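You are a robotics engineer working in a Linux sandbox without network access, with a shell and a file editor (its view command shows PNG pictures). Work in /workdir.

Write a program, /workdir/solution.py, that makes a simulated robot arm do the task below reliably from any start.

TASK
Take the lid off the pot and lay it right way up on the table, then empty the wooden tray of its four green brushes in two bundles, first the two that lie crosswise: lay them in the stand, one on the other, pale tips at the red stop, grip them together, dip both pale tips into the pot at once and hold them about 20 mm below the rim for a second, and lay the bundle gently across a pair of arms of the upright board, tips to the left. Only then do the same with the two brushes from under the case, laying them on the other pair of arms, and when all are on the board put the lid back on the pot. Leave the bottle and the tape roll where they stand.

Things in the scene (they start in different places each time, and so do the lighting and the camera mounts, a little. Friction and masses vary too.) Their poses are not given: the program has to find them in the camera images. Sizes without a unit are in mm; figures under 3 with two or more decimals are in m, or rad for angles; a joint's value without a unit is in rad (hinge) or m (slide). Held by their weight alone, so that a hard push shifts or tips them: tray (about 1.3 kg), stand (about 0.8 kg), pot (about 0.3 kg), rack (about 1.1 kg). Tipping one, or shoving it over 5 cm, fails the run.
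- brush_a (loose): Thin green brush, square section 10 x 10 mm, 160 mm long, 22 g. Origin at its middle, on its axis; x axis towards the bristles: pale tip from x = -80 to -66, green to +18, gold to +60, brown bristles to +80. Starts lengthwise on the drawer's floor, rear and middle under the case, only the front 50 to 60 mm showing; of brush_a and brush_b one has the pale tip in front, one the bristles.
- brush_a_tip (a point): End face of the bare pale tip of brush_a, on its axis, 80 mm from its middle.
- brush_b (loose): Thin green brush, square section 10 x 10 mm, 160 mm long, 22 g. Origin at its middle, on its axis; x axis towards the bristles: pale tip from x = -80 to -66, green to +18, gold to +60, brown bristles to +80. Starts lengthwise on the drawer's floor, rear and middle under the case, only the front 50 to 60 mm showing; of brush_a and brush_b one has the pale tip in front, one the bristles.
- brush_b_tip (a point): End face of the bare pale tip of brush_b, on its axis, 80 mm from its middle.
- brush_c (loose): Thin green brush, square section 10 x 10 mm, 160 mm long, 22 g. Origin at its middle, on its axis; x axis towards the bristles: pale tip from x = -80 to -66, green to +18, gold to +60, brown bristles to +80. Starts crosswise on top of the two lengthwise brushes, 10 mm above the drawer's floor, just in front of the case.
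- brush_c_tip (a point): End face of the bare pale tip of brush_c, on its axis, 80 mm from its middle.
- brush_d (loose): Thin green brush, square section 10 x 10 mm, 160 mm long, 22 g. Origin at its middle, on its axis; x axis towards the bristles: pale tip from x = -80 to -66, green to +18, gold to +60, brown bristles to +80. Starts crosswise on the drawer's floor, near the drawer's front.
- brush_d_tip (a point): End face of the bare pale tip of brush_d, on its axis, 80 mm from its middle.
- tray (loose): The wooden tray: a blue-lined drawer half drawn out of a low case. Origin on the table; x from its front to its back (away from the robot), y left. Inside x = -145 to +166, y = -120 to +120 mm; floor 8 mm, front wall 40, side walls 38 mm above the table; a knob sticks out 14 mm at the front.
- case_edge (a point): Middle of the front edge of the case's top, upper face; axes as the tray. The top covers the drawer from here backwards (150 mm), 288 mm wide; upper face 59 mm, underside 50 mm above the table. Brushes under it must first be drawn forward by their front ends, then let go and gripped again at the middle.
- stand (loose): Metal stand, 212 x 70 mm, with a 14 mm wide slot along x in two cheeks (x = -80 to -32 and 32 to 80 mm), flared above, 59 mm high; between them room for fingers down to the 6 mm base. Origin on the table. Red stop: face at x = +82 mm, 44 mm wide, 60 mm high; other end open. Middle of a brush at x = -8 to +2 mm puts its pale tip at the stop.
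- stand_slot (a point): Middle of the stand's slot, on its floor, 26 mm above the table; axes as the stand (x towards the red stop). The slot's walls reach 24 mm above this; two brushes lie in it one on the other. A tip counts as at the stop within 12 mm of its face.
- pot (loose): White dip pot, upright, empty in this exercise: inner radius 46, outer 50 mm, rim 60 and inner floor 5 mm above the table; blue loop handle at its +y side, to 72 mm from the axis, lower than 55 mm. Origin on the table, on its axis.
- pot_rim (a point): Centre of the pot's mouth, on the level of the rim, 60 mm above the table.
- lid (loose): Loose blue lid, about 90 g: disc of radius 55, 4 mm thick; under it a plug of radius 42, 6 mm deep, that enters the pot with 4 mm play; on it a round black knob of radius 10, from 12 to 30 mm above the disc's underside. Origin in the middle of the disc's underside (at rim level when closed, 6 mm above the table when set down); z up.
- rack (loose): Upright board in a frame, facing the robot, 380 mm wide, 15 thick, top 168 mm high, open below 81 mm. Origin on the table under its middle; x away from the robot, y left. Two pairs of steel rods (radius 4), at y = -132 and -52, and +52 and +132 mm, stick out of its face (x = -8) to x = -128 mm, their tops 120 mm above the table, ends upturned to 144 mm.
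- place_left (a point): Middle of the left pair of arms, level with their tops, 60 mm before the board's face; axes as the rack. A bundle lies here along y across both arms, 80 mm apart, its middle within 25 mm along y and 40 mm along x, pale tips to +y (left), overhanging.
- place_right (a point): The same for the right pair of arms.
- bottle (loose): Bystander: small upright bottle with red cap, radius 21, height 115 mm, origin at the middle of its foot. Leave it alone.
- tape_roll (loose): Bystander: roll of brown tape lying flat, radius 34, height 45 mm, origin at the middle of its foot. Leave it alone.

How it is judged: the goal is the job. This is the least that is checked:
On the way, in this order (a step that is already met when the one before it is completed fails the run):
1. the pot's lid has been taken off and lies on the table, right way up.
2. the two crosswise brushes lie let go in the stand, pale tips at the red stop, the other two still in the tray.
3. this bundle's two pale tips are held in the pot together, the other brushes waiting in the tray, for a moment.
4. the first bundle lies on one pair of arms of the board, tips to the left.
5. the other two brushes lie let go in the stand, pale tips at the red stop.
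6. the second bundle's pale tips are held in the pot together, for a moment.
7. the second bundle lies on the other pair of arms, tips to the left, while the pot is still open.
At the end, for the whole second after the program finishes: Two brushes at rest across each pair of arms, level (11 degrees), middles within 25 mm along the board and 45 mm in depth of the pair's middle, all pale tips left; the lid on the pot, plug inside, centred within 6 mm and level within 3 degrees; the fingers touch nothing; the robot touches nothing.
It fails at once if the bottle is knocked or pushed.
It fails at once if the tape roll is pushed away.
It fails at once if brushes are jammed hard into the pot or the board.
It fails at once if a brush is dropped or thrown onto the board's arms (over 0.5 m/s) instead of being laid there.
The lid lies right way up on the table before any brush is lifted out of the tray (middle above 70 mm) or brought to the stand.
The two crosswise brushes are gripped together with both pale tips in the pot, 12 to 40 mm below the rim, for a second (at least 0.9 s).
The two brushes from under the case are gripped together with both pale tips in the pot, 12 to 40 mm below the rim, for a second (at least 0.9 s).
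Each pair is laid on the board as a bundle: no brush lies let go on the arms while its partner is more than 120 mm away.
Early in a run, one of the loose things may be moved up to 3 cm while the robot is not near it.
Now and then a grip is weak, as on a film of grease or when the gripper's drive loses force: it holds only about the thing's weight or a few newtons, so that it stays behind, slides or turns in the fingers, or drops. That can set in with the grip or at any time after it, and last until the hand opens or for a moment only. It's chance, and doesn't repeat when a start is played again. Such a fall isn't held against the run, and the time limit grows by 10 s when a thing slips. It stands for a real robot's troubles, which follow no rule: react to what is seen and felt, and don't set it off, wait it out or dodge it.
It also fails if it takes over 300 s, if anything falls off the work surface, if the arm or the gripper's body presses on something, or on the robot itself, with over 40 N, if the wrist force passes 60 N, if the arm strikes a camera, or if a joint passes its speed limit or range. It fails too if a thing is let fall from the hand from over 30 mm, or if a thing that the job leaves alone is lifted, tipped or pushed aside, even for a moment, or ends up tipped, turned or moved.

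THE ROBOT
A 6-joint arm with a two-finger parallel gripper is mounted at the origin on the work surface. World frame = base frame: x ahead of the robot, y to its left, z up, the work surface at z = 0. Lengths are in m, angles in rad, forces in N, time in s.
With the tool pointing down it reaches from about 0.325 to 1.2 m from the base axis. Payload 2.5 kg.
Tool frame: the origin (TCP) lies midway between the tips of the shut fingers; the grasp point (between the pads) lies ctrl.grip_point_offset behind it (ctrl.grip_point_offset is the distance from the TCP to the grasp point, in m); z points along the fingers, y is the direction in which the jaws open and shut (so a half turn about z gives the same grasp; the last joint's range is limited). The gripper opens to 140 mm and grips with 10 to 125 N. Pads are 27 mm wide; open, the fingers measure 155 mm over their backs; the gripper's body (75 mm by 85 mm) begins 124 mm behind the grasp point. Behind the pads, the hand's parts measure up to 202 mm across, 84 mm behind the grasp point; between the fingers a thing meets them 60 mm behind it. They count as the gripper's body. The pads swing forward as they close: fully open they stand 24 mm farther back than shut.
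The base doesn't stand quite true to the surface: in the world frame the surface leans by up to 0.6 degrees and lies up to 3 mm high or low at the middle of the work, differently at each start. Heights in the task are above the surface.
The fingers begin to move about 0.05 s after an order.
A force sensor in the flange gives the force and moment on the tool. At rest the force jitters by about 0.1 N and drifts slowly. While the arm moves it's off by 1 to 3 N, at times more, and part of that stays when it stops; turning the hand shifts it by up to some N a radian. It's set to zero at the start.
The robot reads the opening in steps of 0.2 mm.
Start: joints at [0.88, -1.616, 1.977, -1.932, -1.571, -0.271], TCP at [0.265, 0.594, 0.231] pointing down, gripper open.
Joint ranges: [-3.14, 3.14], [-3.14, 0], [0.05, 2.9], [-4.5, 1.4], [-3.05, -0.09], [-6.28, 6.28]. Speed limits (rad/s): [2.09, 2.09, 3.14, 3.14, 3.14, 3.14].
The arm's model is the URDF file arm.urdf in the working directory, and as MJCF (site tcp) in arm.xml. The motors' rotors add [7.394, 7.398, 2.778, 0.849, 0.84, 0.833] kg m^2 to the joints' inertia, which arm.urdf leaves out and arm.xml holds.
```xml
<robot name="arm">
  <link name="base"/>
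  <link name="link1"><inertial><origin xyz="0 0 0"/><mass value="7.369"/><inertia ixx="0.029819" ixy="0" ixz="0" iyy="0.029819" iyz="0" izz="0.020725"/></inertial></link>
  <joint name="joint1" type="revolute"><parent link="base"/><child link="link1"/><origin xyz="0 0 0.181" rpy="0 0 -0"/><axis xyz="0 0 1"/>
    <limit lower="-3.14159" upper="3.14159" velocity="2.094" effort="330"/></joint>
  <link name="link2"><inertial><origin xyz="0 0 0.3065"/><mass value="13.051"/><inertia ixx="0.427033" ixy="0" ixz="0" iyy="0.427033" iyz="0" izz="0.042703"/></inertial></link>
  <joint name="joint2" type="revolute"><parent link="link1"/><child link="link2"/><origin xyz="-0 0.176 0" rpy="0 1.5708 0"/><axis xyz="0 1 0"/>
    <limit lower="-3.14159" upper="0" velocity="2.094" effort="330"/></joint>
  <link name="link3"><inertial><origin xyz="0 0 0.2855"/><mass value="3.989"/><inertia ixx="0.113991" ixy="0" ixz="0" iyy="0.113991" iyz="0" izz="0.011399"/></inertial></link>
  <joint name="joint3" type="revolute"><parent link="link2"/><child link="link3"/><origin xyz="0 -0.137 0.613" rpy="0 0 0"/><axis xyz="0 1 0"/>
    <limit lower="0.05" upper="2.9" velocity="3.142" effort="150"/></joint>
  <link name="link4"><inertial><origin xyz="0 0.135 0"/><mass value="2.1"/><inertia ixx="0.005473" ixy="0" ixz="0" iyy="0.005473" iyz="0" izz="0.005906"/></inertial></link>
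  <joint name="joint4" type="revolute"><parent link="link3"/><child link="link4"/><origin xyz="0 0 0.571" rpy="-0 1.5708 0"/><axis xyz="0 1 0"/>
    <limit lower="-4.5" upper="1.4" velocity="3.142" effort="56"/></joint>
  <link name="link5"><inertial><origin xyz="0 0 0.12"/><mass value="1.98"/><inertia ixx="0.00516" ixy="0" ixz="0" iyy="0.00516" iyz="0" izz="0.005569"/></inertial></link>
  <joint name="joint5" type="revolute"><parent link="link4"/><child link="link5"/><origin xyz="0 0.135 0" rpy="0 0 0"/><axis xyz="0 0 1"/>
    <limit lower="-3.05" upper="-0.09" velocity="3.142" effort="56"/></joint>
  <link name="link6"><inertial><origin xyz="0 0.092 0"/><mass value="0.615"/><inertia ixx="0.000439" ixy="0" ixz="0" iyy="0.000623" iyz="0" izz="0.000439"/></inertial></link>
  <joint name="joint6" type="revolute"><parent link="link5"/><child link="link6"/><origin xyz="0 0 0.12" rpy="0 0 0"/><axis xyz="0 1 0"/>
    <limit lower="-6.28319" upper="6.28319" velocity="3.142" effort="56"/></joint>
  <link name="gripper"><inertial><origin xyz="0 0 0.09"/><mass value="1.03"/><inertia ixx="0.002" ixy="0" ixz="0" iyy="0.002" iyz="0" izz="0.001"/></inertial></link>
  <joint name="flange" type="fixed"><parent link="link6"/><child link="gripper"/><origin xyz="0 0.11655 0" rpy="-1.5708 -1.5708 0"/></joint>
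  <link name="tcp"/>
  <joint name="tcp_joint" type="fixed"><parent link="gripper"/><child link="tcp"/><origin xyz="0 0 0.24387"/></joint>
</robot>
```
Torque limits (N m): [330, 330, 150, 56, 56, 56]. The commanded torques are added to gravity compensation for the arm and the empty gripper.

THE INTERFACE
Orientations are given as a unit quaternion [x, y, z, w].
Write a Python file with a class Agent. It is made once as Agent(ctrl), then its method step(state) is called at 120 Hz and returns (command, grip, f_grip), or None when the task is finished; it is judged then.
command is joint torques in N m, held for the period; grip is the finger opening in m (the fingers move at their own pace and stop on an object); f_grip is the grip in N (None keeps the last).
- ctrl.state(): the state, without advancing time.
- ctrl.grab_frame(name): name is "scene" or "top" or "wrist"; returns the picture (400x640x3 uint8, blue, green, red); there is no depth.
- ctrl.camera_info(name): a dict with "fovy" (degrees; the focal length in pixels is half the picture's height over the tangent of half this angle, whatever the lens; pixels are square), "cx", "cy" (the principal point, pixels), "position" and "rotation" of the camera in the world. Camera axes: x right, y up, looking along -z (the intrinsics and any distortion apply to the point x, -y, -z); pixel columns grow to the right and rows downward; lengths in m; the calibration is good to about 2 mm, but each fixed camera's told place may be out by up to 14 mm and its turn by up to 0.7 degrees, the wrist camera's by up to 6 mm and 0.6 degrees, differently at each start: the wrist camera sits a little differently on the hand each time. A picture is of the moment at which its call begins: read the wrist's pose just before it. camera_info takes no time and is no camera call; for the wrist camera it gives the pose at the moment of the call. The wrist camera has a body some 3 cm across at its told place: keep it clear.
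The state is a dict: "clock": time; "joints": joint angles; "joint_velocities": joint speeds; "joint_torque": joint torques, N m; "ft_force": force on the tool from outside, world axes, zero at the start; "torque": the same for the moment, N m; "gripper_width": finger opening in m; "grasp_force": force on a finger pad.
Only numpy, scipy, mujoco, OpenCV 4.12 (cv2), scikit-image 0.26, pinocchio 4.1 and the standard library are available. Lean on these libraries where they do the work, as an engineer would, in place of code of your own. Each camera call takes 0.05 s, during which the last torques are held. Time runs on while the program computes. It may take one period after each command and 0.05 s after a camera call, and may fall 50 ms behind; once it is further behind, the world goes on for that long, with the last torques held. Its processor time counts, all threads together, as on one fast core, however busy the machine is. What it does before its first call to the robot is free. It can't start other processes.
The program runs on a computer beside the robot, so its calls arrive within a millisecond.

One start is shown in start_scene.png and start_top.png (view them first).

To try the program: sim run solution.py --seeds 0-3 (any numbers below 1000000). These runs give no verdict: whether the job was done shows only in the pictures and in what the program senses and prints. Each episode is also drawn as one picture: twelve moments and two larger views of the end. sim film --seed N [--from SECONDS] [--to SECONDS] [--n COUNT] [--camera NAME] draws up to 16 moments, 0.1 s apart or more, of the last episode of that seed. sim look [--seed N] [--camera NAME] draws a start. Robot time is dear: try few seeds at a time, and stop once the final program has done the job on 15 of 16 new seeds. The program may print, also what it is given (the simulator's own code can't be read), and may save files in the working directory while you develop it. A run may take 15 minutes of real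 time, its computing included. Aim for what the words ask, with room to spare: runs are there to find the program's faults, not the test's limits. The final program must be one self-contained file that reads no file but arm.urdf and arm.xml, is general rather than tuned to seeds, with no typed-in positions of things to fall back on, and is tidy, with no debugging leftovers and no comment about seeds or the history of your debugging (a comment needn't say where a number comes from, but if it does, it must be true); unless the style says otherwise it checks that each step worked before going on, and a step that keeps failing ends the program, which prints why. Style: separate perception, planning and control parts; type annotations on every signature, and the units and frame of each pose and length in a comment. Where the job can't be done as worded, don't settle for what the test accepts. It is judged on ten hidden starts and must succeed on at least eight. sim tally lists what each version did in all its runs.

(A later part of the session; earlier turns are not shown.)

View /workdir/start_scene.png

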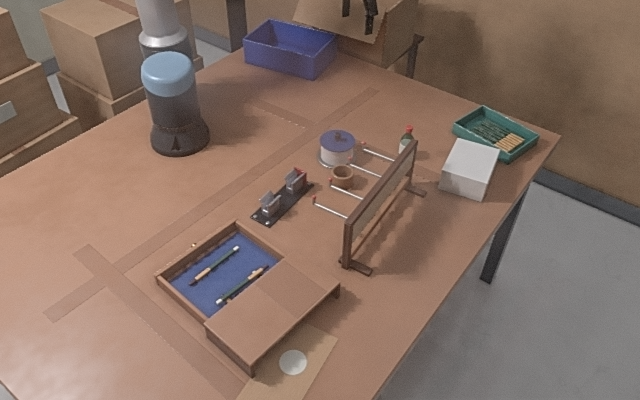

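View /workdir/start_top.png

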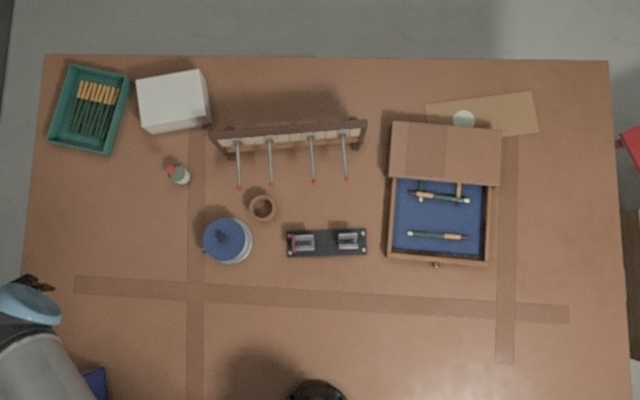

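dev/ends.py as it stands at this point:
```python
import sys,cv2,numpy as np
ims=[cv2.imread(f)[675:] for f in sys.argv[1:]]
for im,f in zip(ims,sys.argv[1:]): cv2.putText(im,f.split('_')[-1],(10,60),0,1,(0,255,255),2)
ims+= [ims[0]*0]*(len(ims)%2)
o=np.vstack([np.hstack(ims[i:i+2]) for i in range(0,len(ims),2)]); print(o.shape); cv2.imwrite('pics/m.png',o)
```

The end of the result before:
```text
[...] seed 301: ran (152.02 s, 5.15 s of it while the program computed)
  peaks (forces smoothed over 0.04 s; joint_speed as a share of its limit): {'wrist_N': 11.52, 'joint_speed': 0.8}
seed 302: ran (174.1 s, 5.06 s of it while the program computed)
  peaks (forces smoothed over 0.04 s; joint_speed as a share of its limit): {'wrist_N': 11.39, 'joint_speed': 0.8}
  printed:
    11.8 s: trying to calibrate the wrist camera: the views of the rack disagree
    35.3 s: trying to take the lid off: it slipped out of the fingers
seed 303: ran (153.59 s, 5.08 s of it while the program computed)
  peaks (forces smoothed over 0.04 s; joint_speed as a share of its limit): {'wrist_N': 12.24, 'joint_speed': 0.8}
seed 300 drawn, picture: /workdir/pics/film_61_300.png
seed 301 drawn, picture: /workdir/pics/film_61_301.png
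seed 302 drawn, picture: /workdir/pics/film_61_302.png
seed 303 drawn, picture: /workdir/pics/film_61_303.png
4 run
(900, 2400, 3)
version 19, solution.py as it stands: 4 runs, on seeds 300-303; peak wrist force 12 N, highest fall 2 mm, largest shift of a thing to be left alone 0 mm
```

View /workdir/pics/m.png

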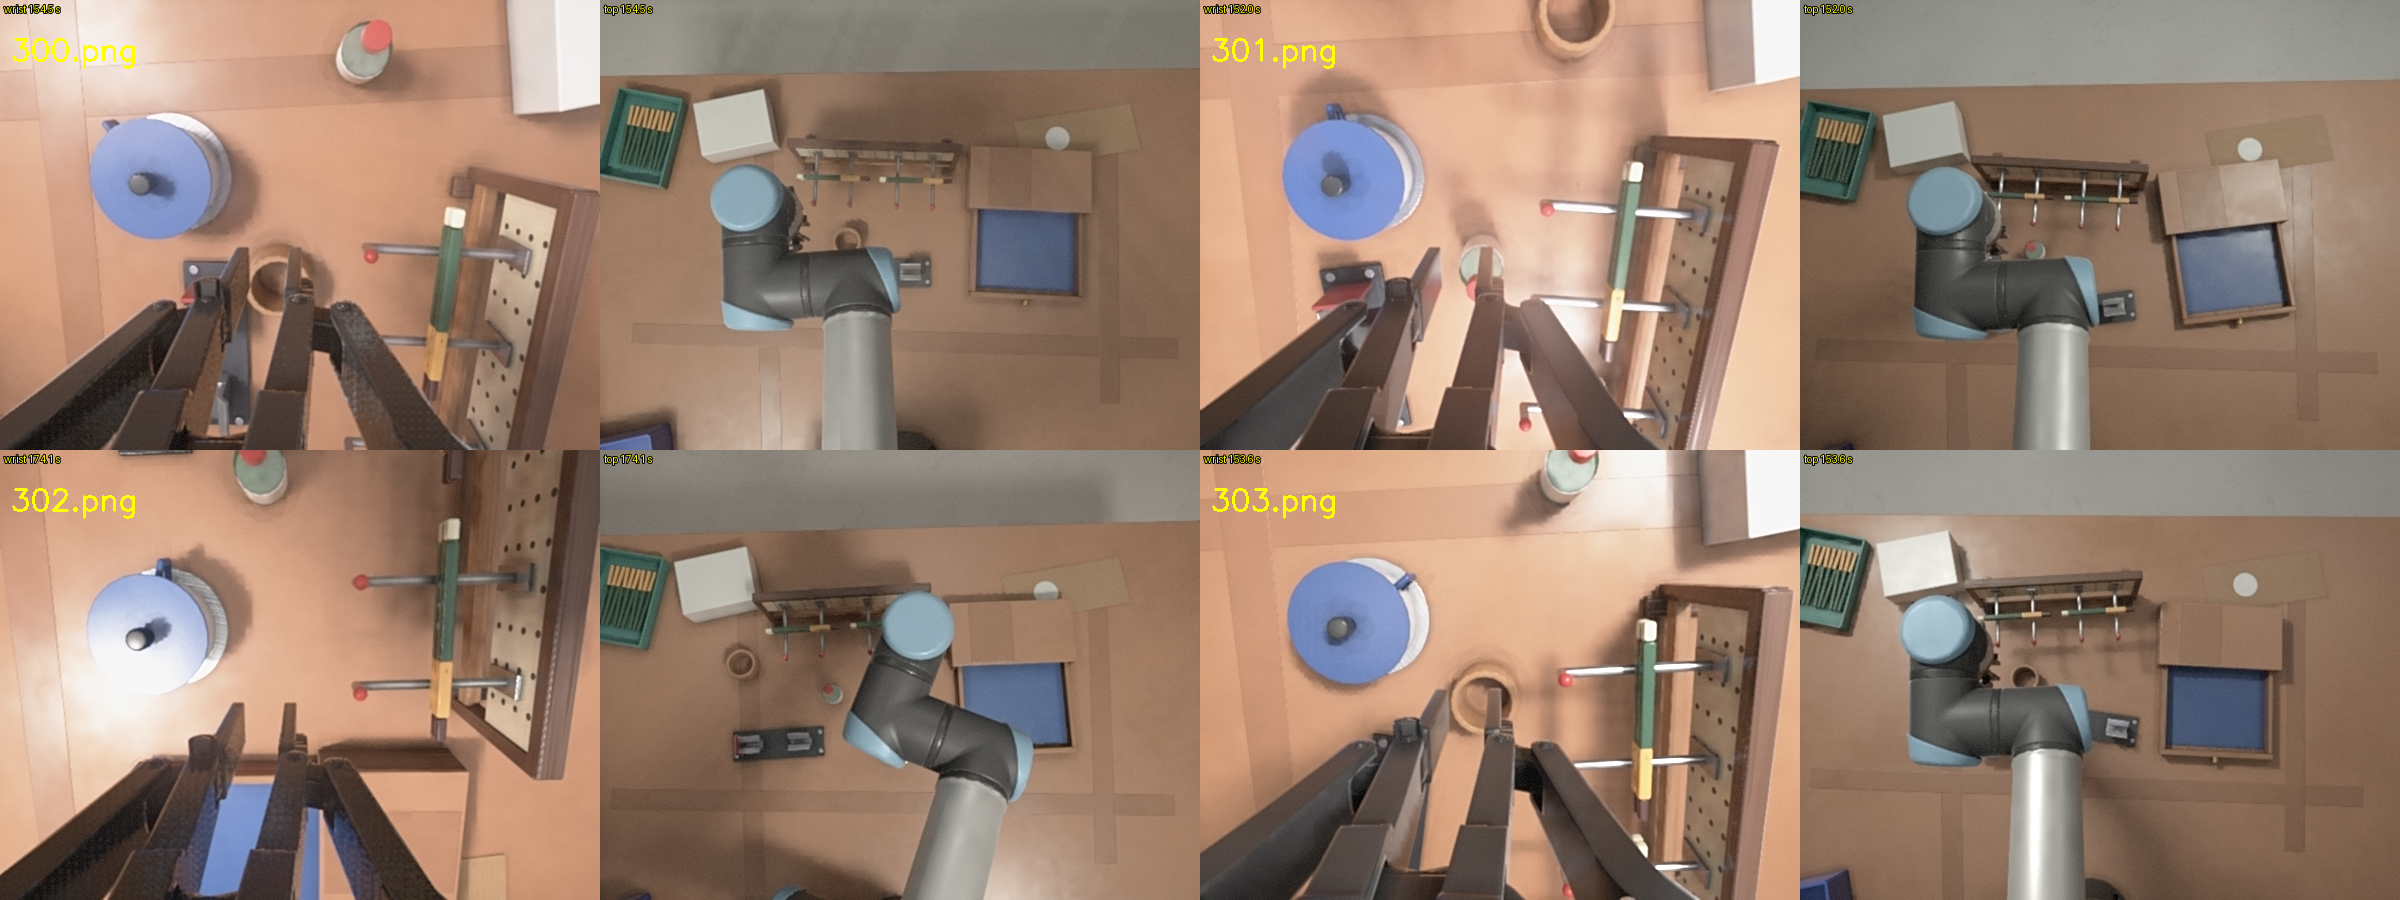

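```bash
cd /workdir && sim run solution.py --seeds 304-307; python3 dev/ends.py $(ls pics/film_*_30[4-7].png); sim tally | tail -1
```

View /workdir/pics/m.png

```text
seed 304: ran (170.73 s, 5.22 s of it while the program computed)
  peaks (forces smoothed over 0.04 s; joint_speed as a share of its limit): {'wrist_N': 12.25, 'joint_speed': 0.81}
  printed:
    11.8 s: trying to calibrate the wrist camera: the views of the rack disagree
seed 305: ran (160.48 s, 5.58 s of it while the program computed)
  peaks (forces smoothed over 0.04 s; joint_speed as a share of its limit): {'wrist_N': 8.98, 'joint_speed': 0.81}
seed 306: ran (153.77 s, 5.08 s of it while the program computed)
  peaks (forces smoothed over 0.04 s; joint_speed as a share of its limit): {'wrist_N': 10.38, 'joint_speed': 0.8}
seed 307: ran (152.81 s, 5.58 s of it while the program computed)
  peaks (forces smoothed over 0.04 s; joint_speed as a share of its limit): {'wrist_N': 9.83, 'joint_speed': 0.8}
seed 304 drawn, picture: /workdir/pics/film_65_304.png
seed 305 drawn, picture: /workdir/pics/film_65_305.png
seed 306 drawn, picture: /workdir/pics/film_65_306.png
seed 307 drawn, picture: /workdir/pics/film_65_307.png
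4 run
(900, 2400, 3)
version 19, solution.py as it stands: 8 runs, on seeds 300-307; peak wrist force 12 N, highest fall 2 mm, largest shift of a thing to be left alone 0 mm
```

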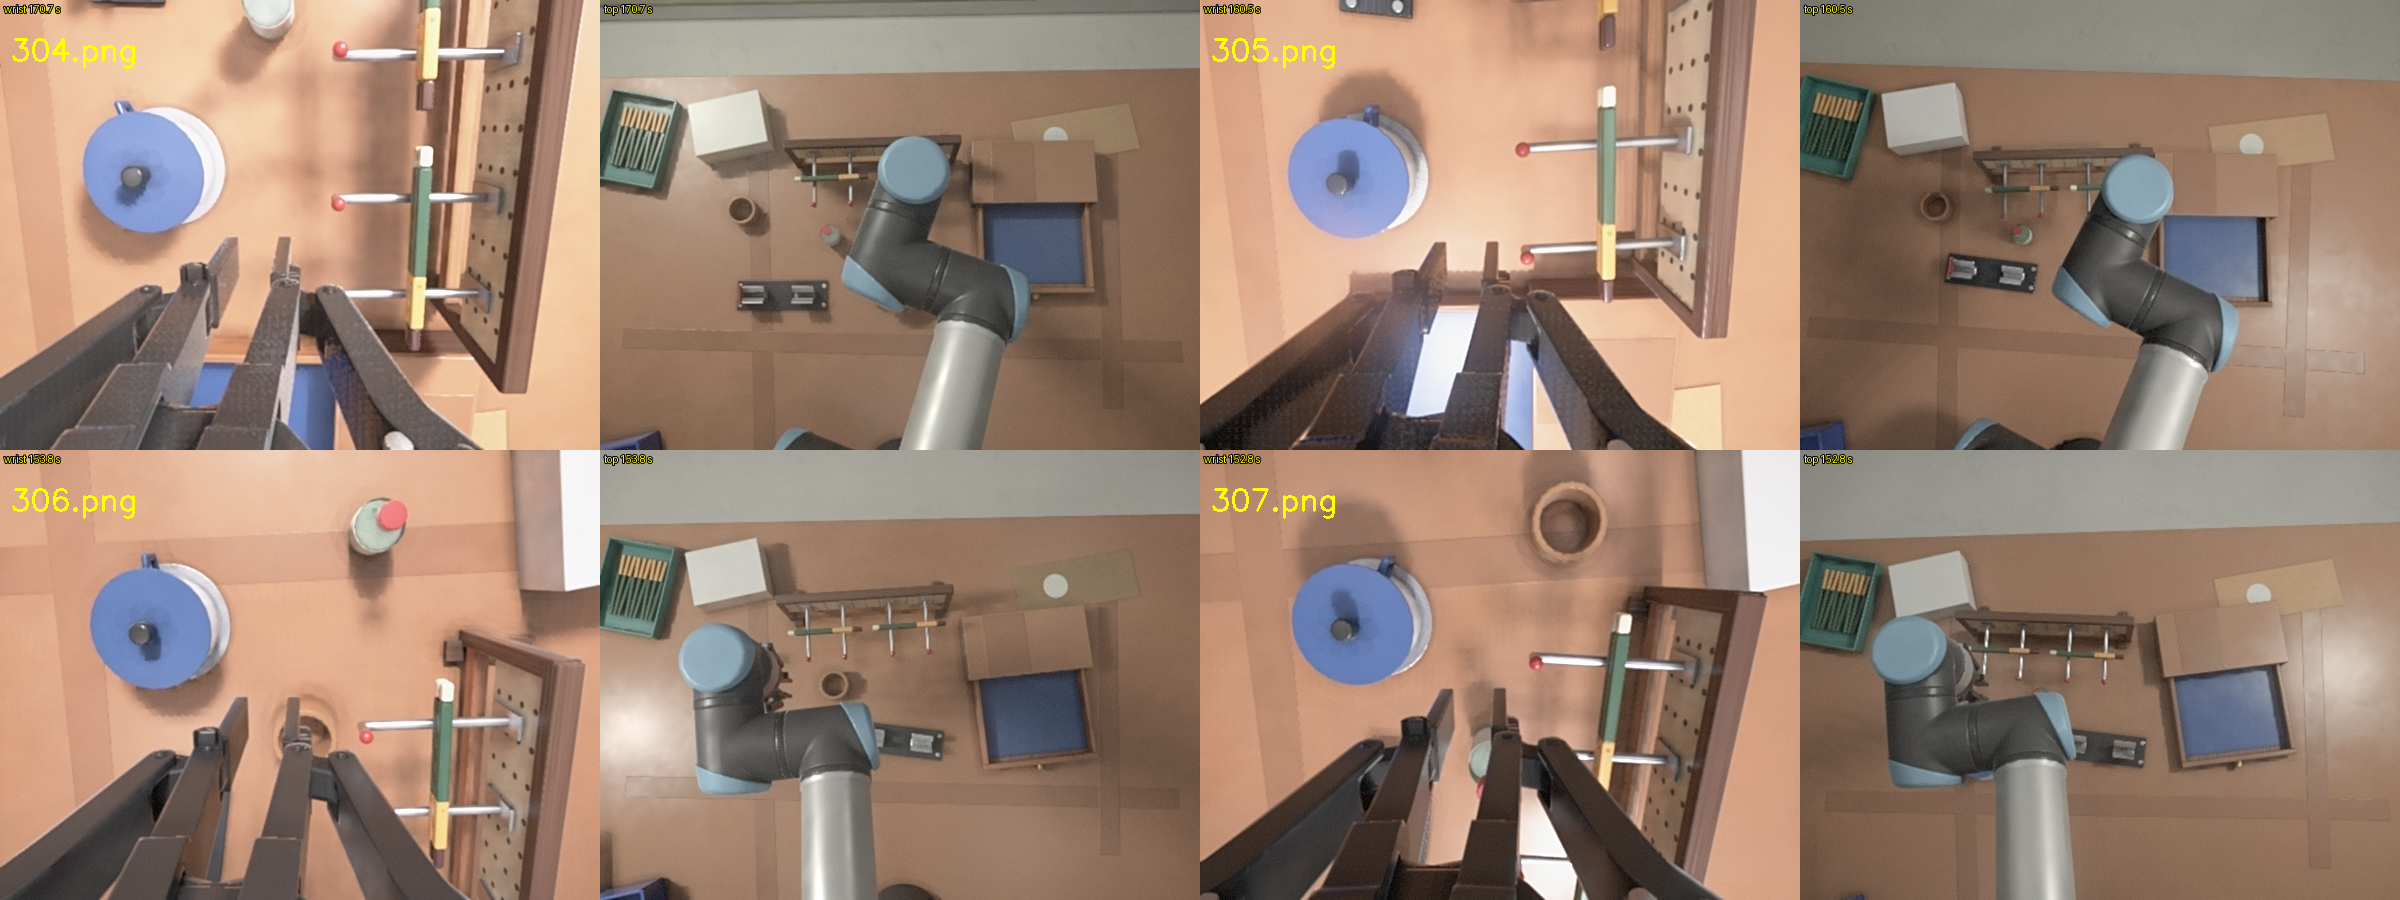

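```bash
cd /workdir && sim run solution.py --seeds 308-311; python3 dev/ends.py $(ls pics/film_*_{308,309,310,311}.png); sim tally | tail -1
```

View /workdir/pics/m.png

```text
seed 308: ran (162.3 s, 5.88 s of it while the program computed)
  peaks (forces smoothed over 0.04 s; joint_speed as a share of its limit): {'wrist_N': 12.17, 'joint_speed': 0.81}
  printed:
    54.7 s: trying to lay two brushes in the stand: it slipped out of the fingers
seed 309: ran (194.01 s, 6.12 s of it while the program computed)
  peaks (forces smoothed over 0.04 s; joint_speed as a share of its limit): {'wrist_N': 9.66, 'joint_speed': 0.81}
  printed:
    11.8 s: trying to calibrate the wrist camera: the views of the rack disagree
    79.6 s: trying to dip a bundle and lay it on the board: one brush of the bundle has slipped out
seed 310: ran (202.37 s, 6.38 s of it while the program computed)
  peaks (forces smoothed over 0.04 s; joint_speed as a share of its limit): {'wrist_N': 11.18, 'joint_speed': 0.8}
  printed:
    69.8 s: trying to dip a bundle and lay it on the board: one brush of the bundle has slipped out
seed 311: ran (153.08 s, 5.35 s of it while the program computed)
  peaks (forces smoothed over 0.04 s; joint_speed as a share of its limit): {'wrist_N': 12.45, 'joint_speed': 0.8}
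seed 308 drawn, picture: /workdir/pics/film_69_308.png
seed 309 drawn, picture: /workdir/pics/film_69_309.png
seed 310 drawn, picture: /workdir/pics/film_69_310.png
seed 311 drawn, picture: /workdir/pics/film_69_311.png
4 run
(900, 2400, 3)
version 19, solution.py as it stands: 12 runs, on seeds 300-311; peak wrist force 12 N, highest fall 34 mm, largest shift of a thing to be left alone 0 mm
```

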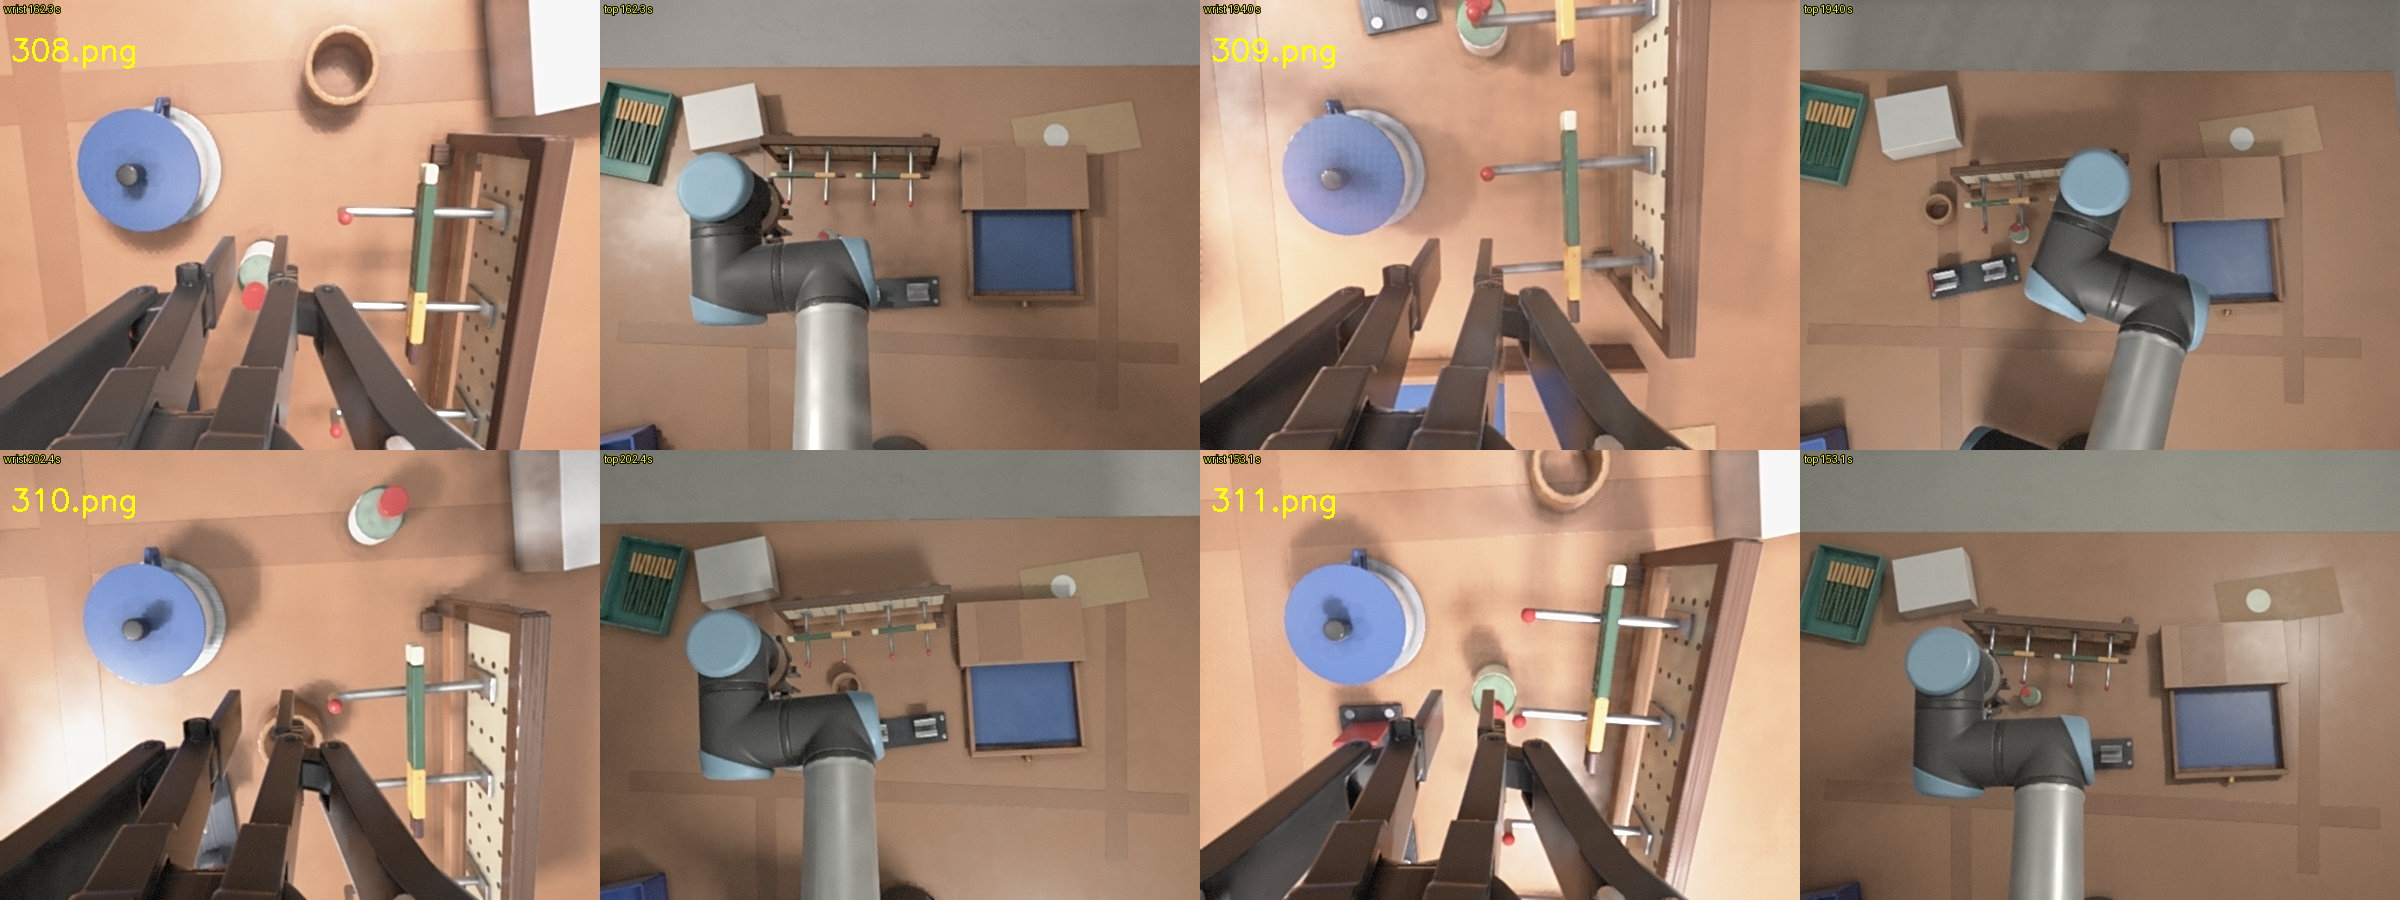

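```bash
cd /workdir && sim film --seed 310 --from 66 --to 75 --n 16 --camera wrist; cp pics/$(ls -t pics | head -1) pics/m1.png; sim film --seed 310 --from 76 --to 113 --n 16 --camera wrist; cp pics/$(ls -t pics | head -1) pics/m2.png;  sim film --seed 309 --from 77.5 --to 85 --n 16 --camera wrist; cp pics/$(ls -t pics | head -1) pics/m3.png; sim film --seed 308 --from 53.6 --to 58.1 --n 16 --camera wrist; cp pics/$(ls -t pics | head -1) pics/m4.png; python3 -c "
import cv2,numpy as np
a=[cv2.imread(f'pics/m{i}.png') for i in (1,2,3,4)]; cv2.imwrite('pics/m.png',np.vstack([np.hstack(a[:2]),np.hstack(a[2:])]))"
```

View /workdir/pics/m.png

```text
picture: /workdir/pics/part_3_310.png
picture: /workdir/pics/part_4_310.png
picture: /workdir/pics/part_5_309.png
picture: /workdir/pics/part_6_308.png
```

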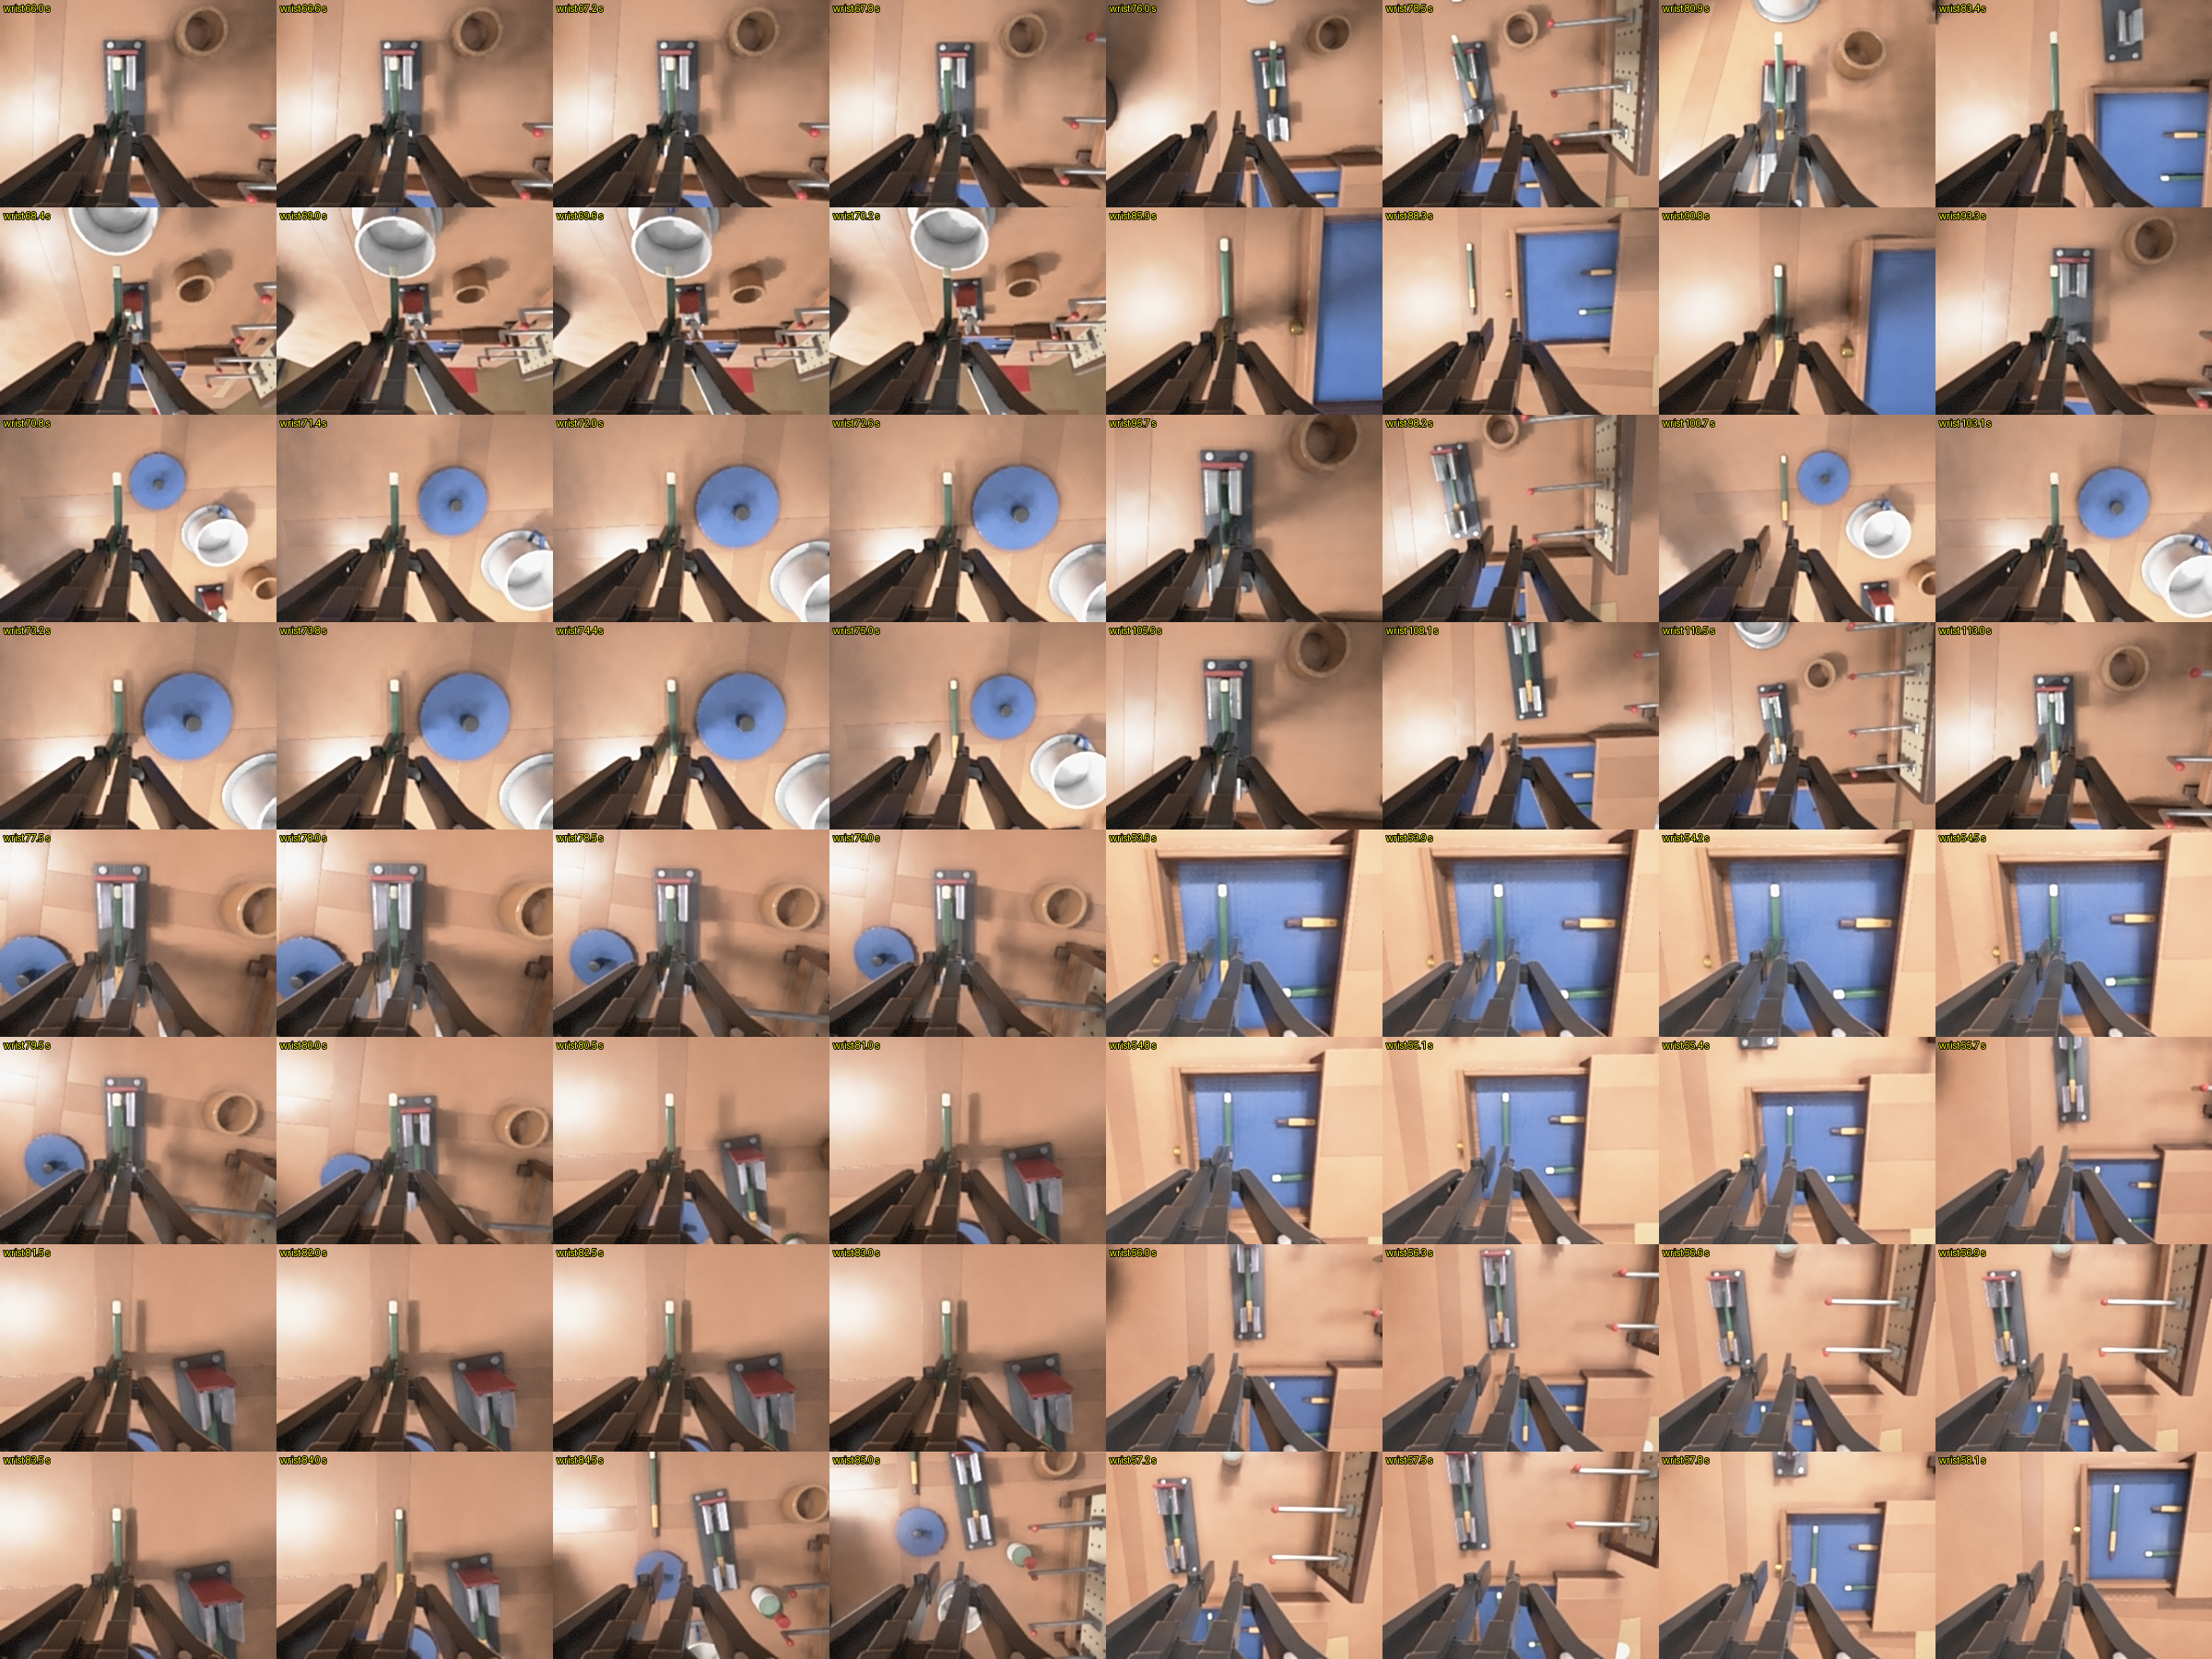

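Call bash:
```json
{"restart": true}
```

```bash
cd /workdir; md5sum solution.py; grep -n -i -E "seed|debug|open\(|pickle" solution.py; awk 'length>120{print "long "FNR}' solution.py; timeout 600 sim run solution.py --seeds 312-315; python3 dev/ends.py $(ls pics/film_*_31[2-5].png); timeout 30 sim tally | tail -1
```

View /workdir/pics/m.png

```text
2dcb3e28b254aab93f12995a38c98f36  solution.py
seed 312: ran (158.42 s, 5.01 s of it while the program computed)
  peaks (forces smoothed over 0.04 s; joint_speed as a share of its limit): {'wrist_N': 10.31, 'joint_speed': 0.81}
seed 313: ran (153.86 s, 5.5 s of it while the program computed)
  peaks (forces smoothed over 0.04 s; joint_speed as a share of its limit): {'wrist_N': 10.12, 'joint_speed': 0.8}
seed 314: ran (161.77 s, 4.86 s of it while the program computed)
  peaks (forces smoothed over 0.04 s; joint_speed as a share of its limit): {'wrist_N': 10.93, 'joint_speed': 0.81}
seed 315: ran (172.69 s, 5.95 s of it while the program computed)
  peaks (forces smoothed over 0.04 s; joint_speed as a share of its limit): {'wrist_N': 11.94, 'joint_speed': 0.8}
  printed:
    115.2 s: trying to lay two brushes in the stand: it slipped out of the fingers
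    124.1 s: trying to lay two brushes in the stand: it slipped out of the fingers
seed 312 drawn, picture: /workdir/pics/film_73_312.png
seed 313 drawn, picture: /workdir/pics/film_73_313.png
seed 314 drawn, picture: /workdir/pics/film_73_314.png
seed 315 drawn, picture: /workdir/pics/film_73_315.png
4 run
(900, 2400, 3)
version 19, solution.py as it stands: 16 runs, on seeds 300-315; peak wrist force 12 N, highest fall 34 mm, largest shift of a thing to be left alone 0 mm
```

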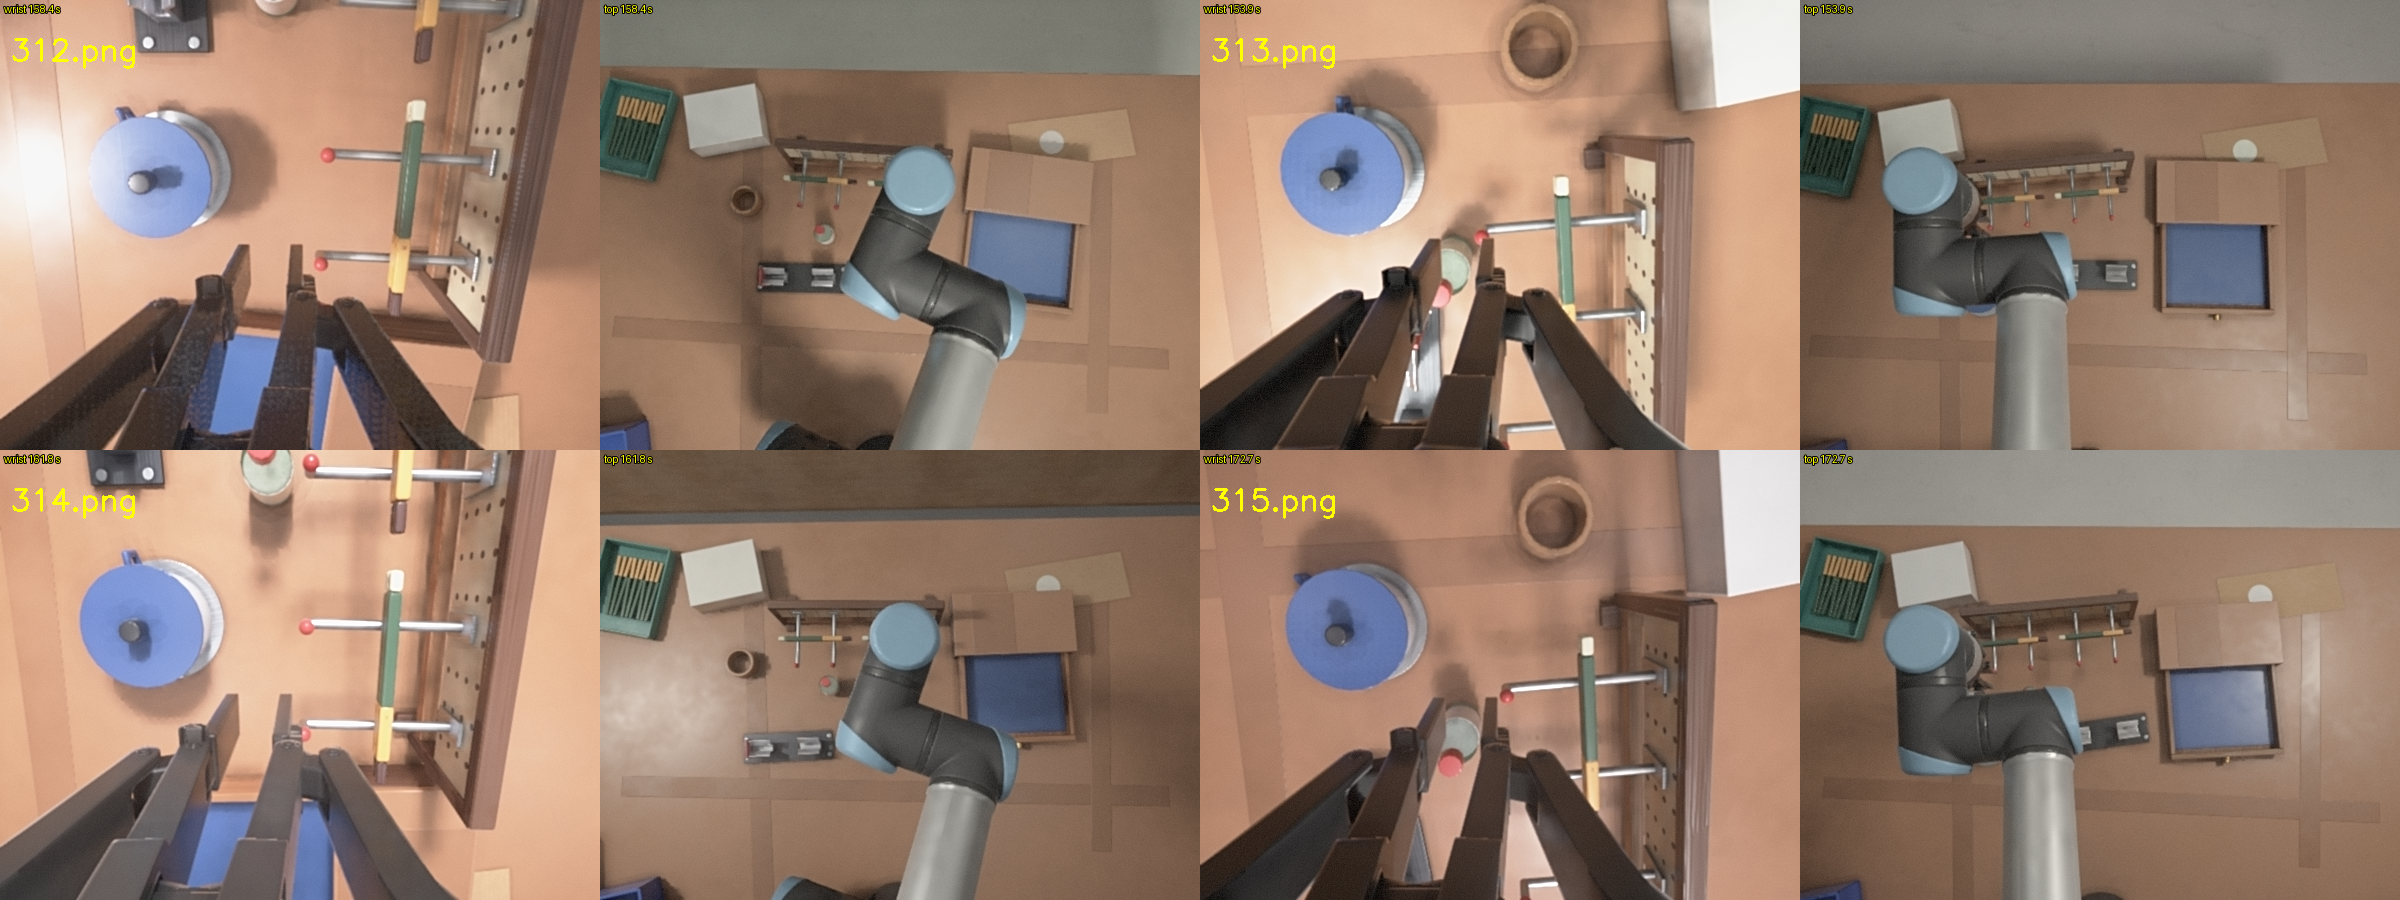

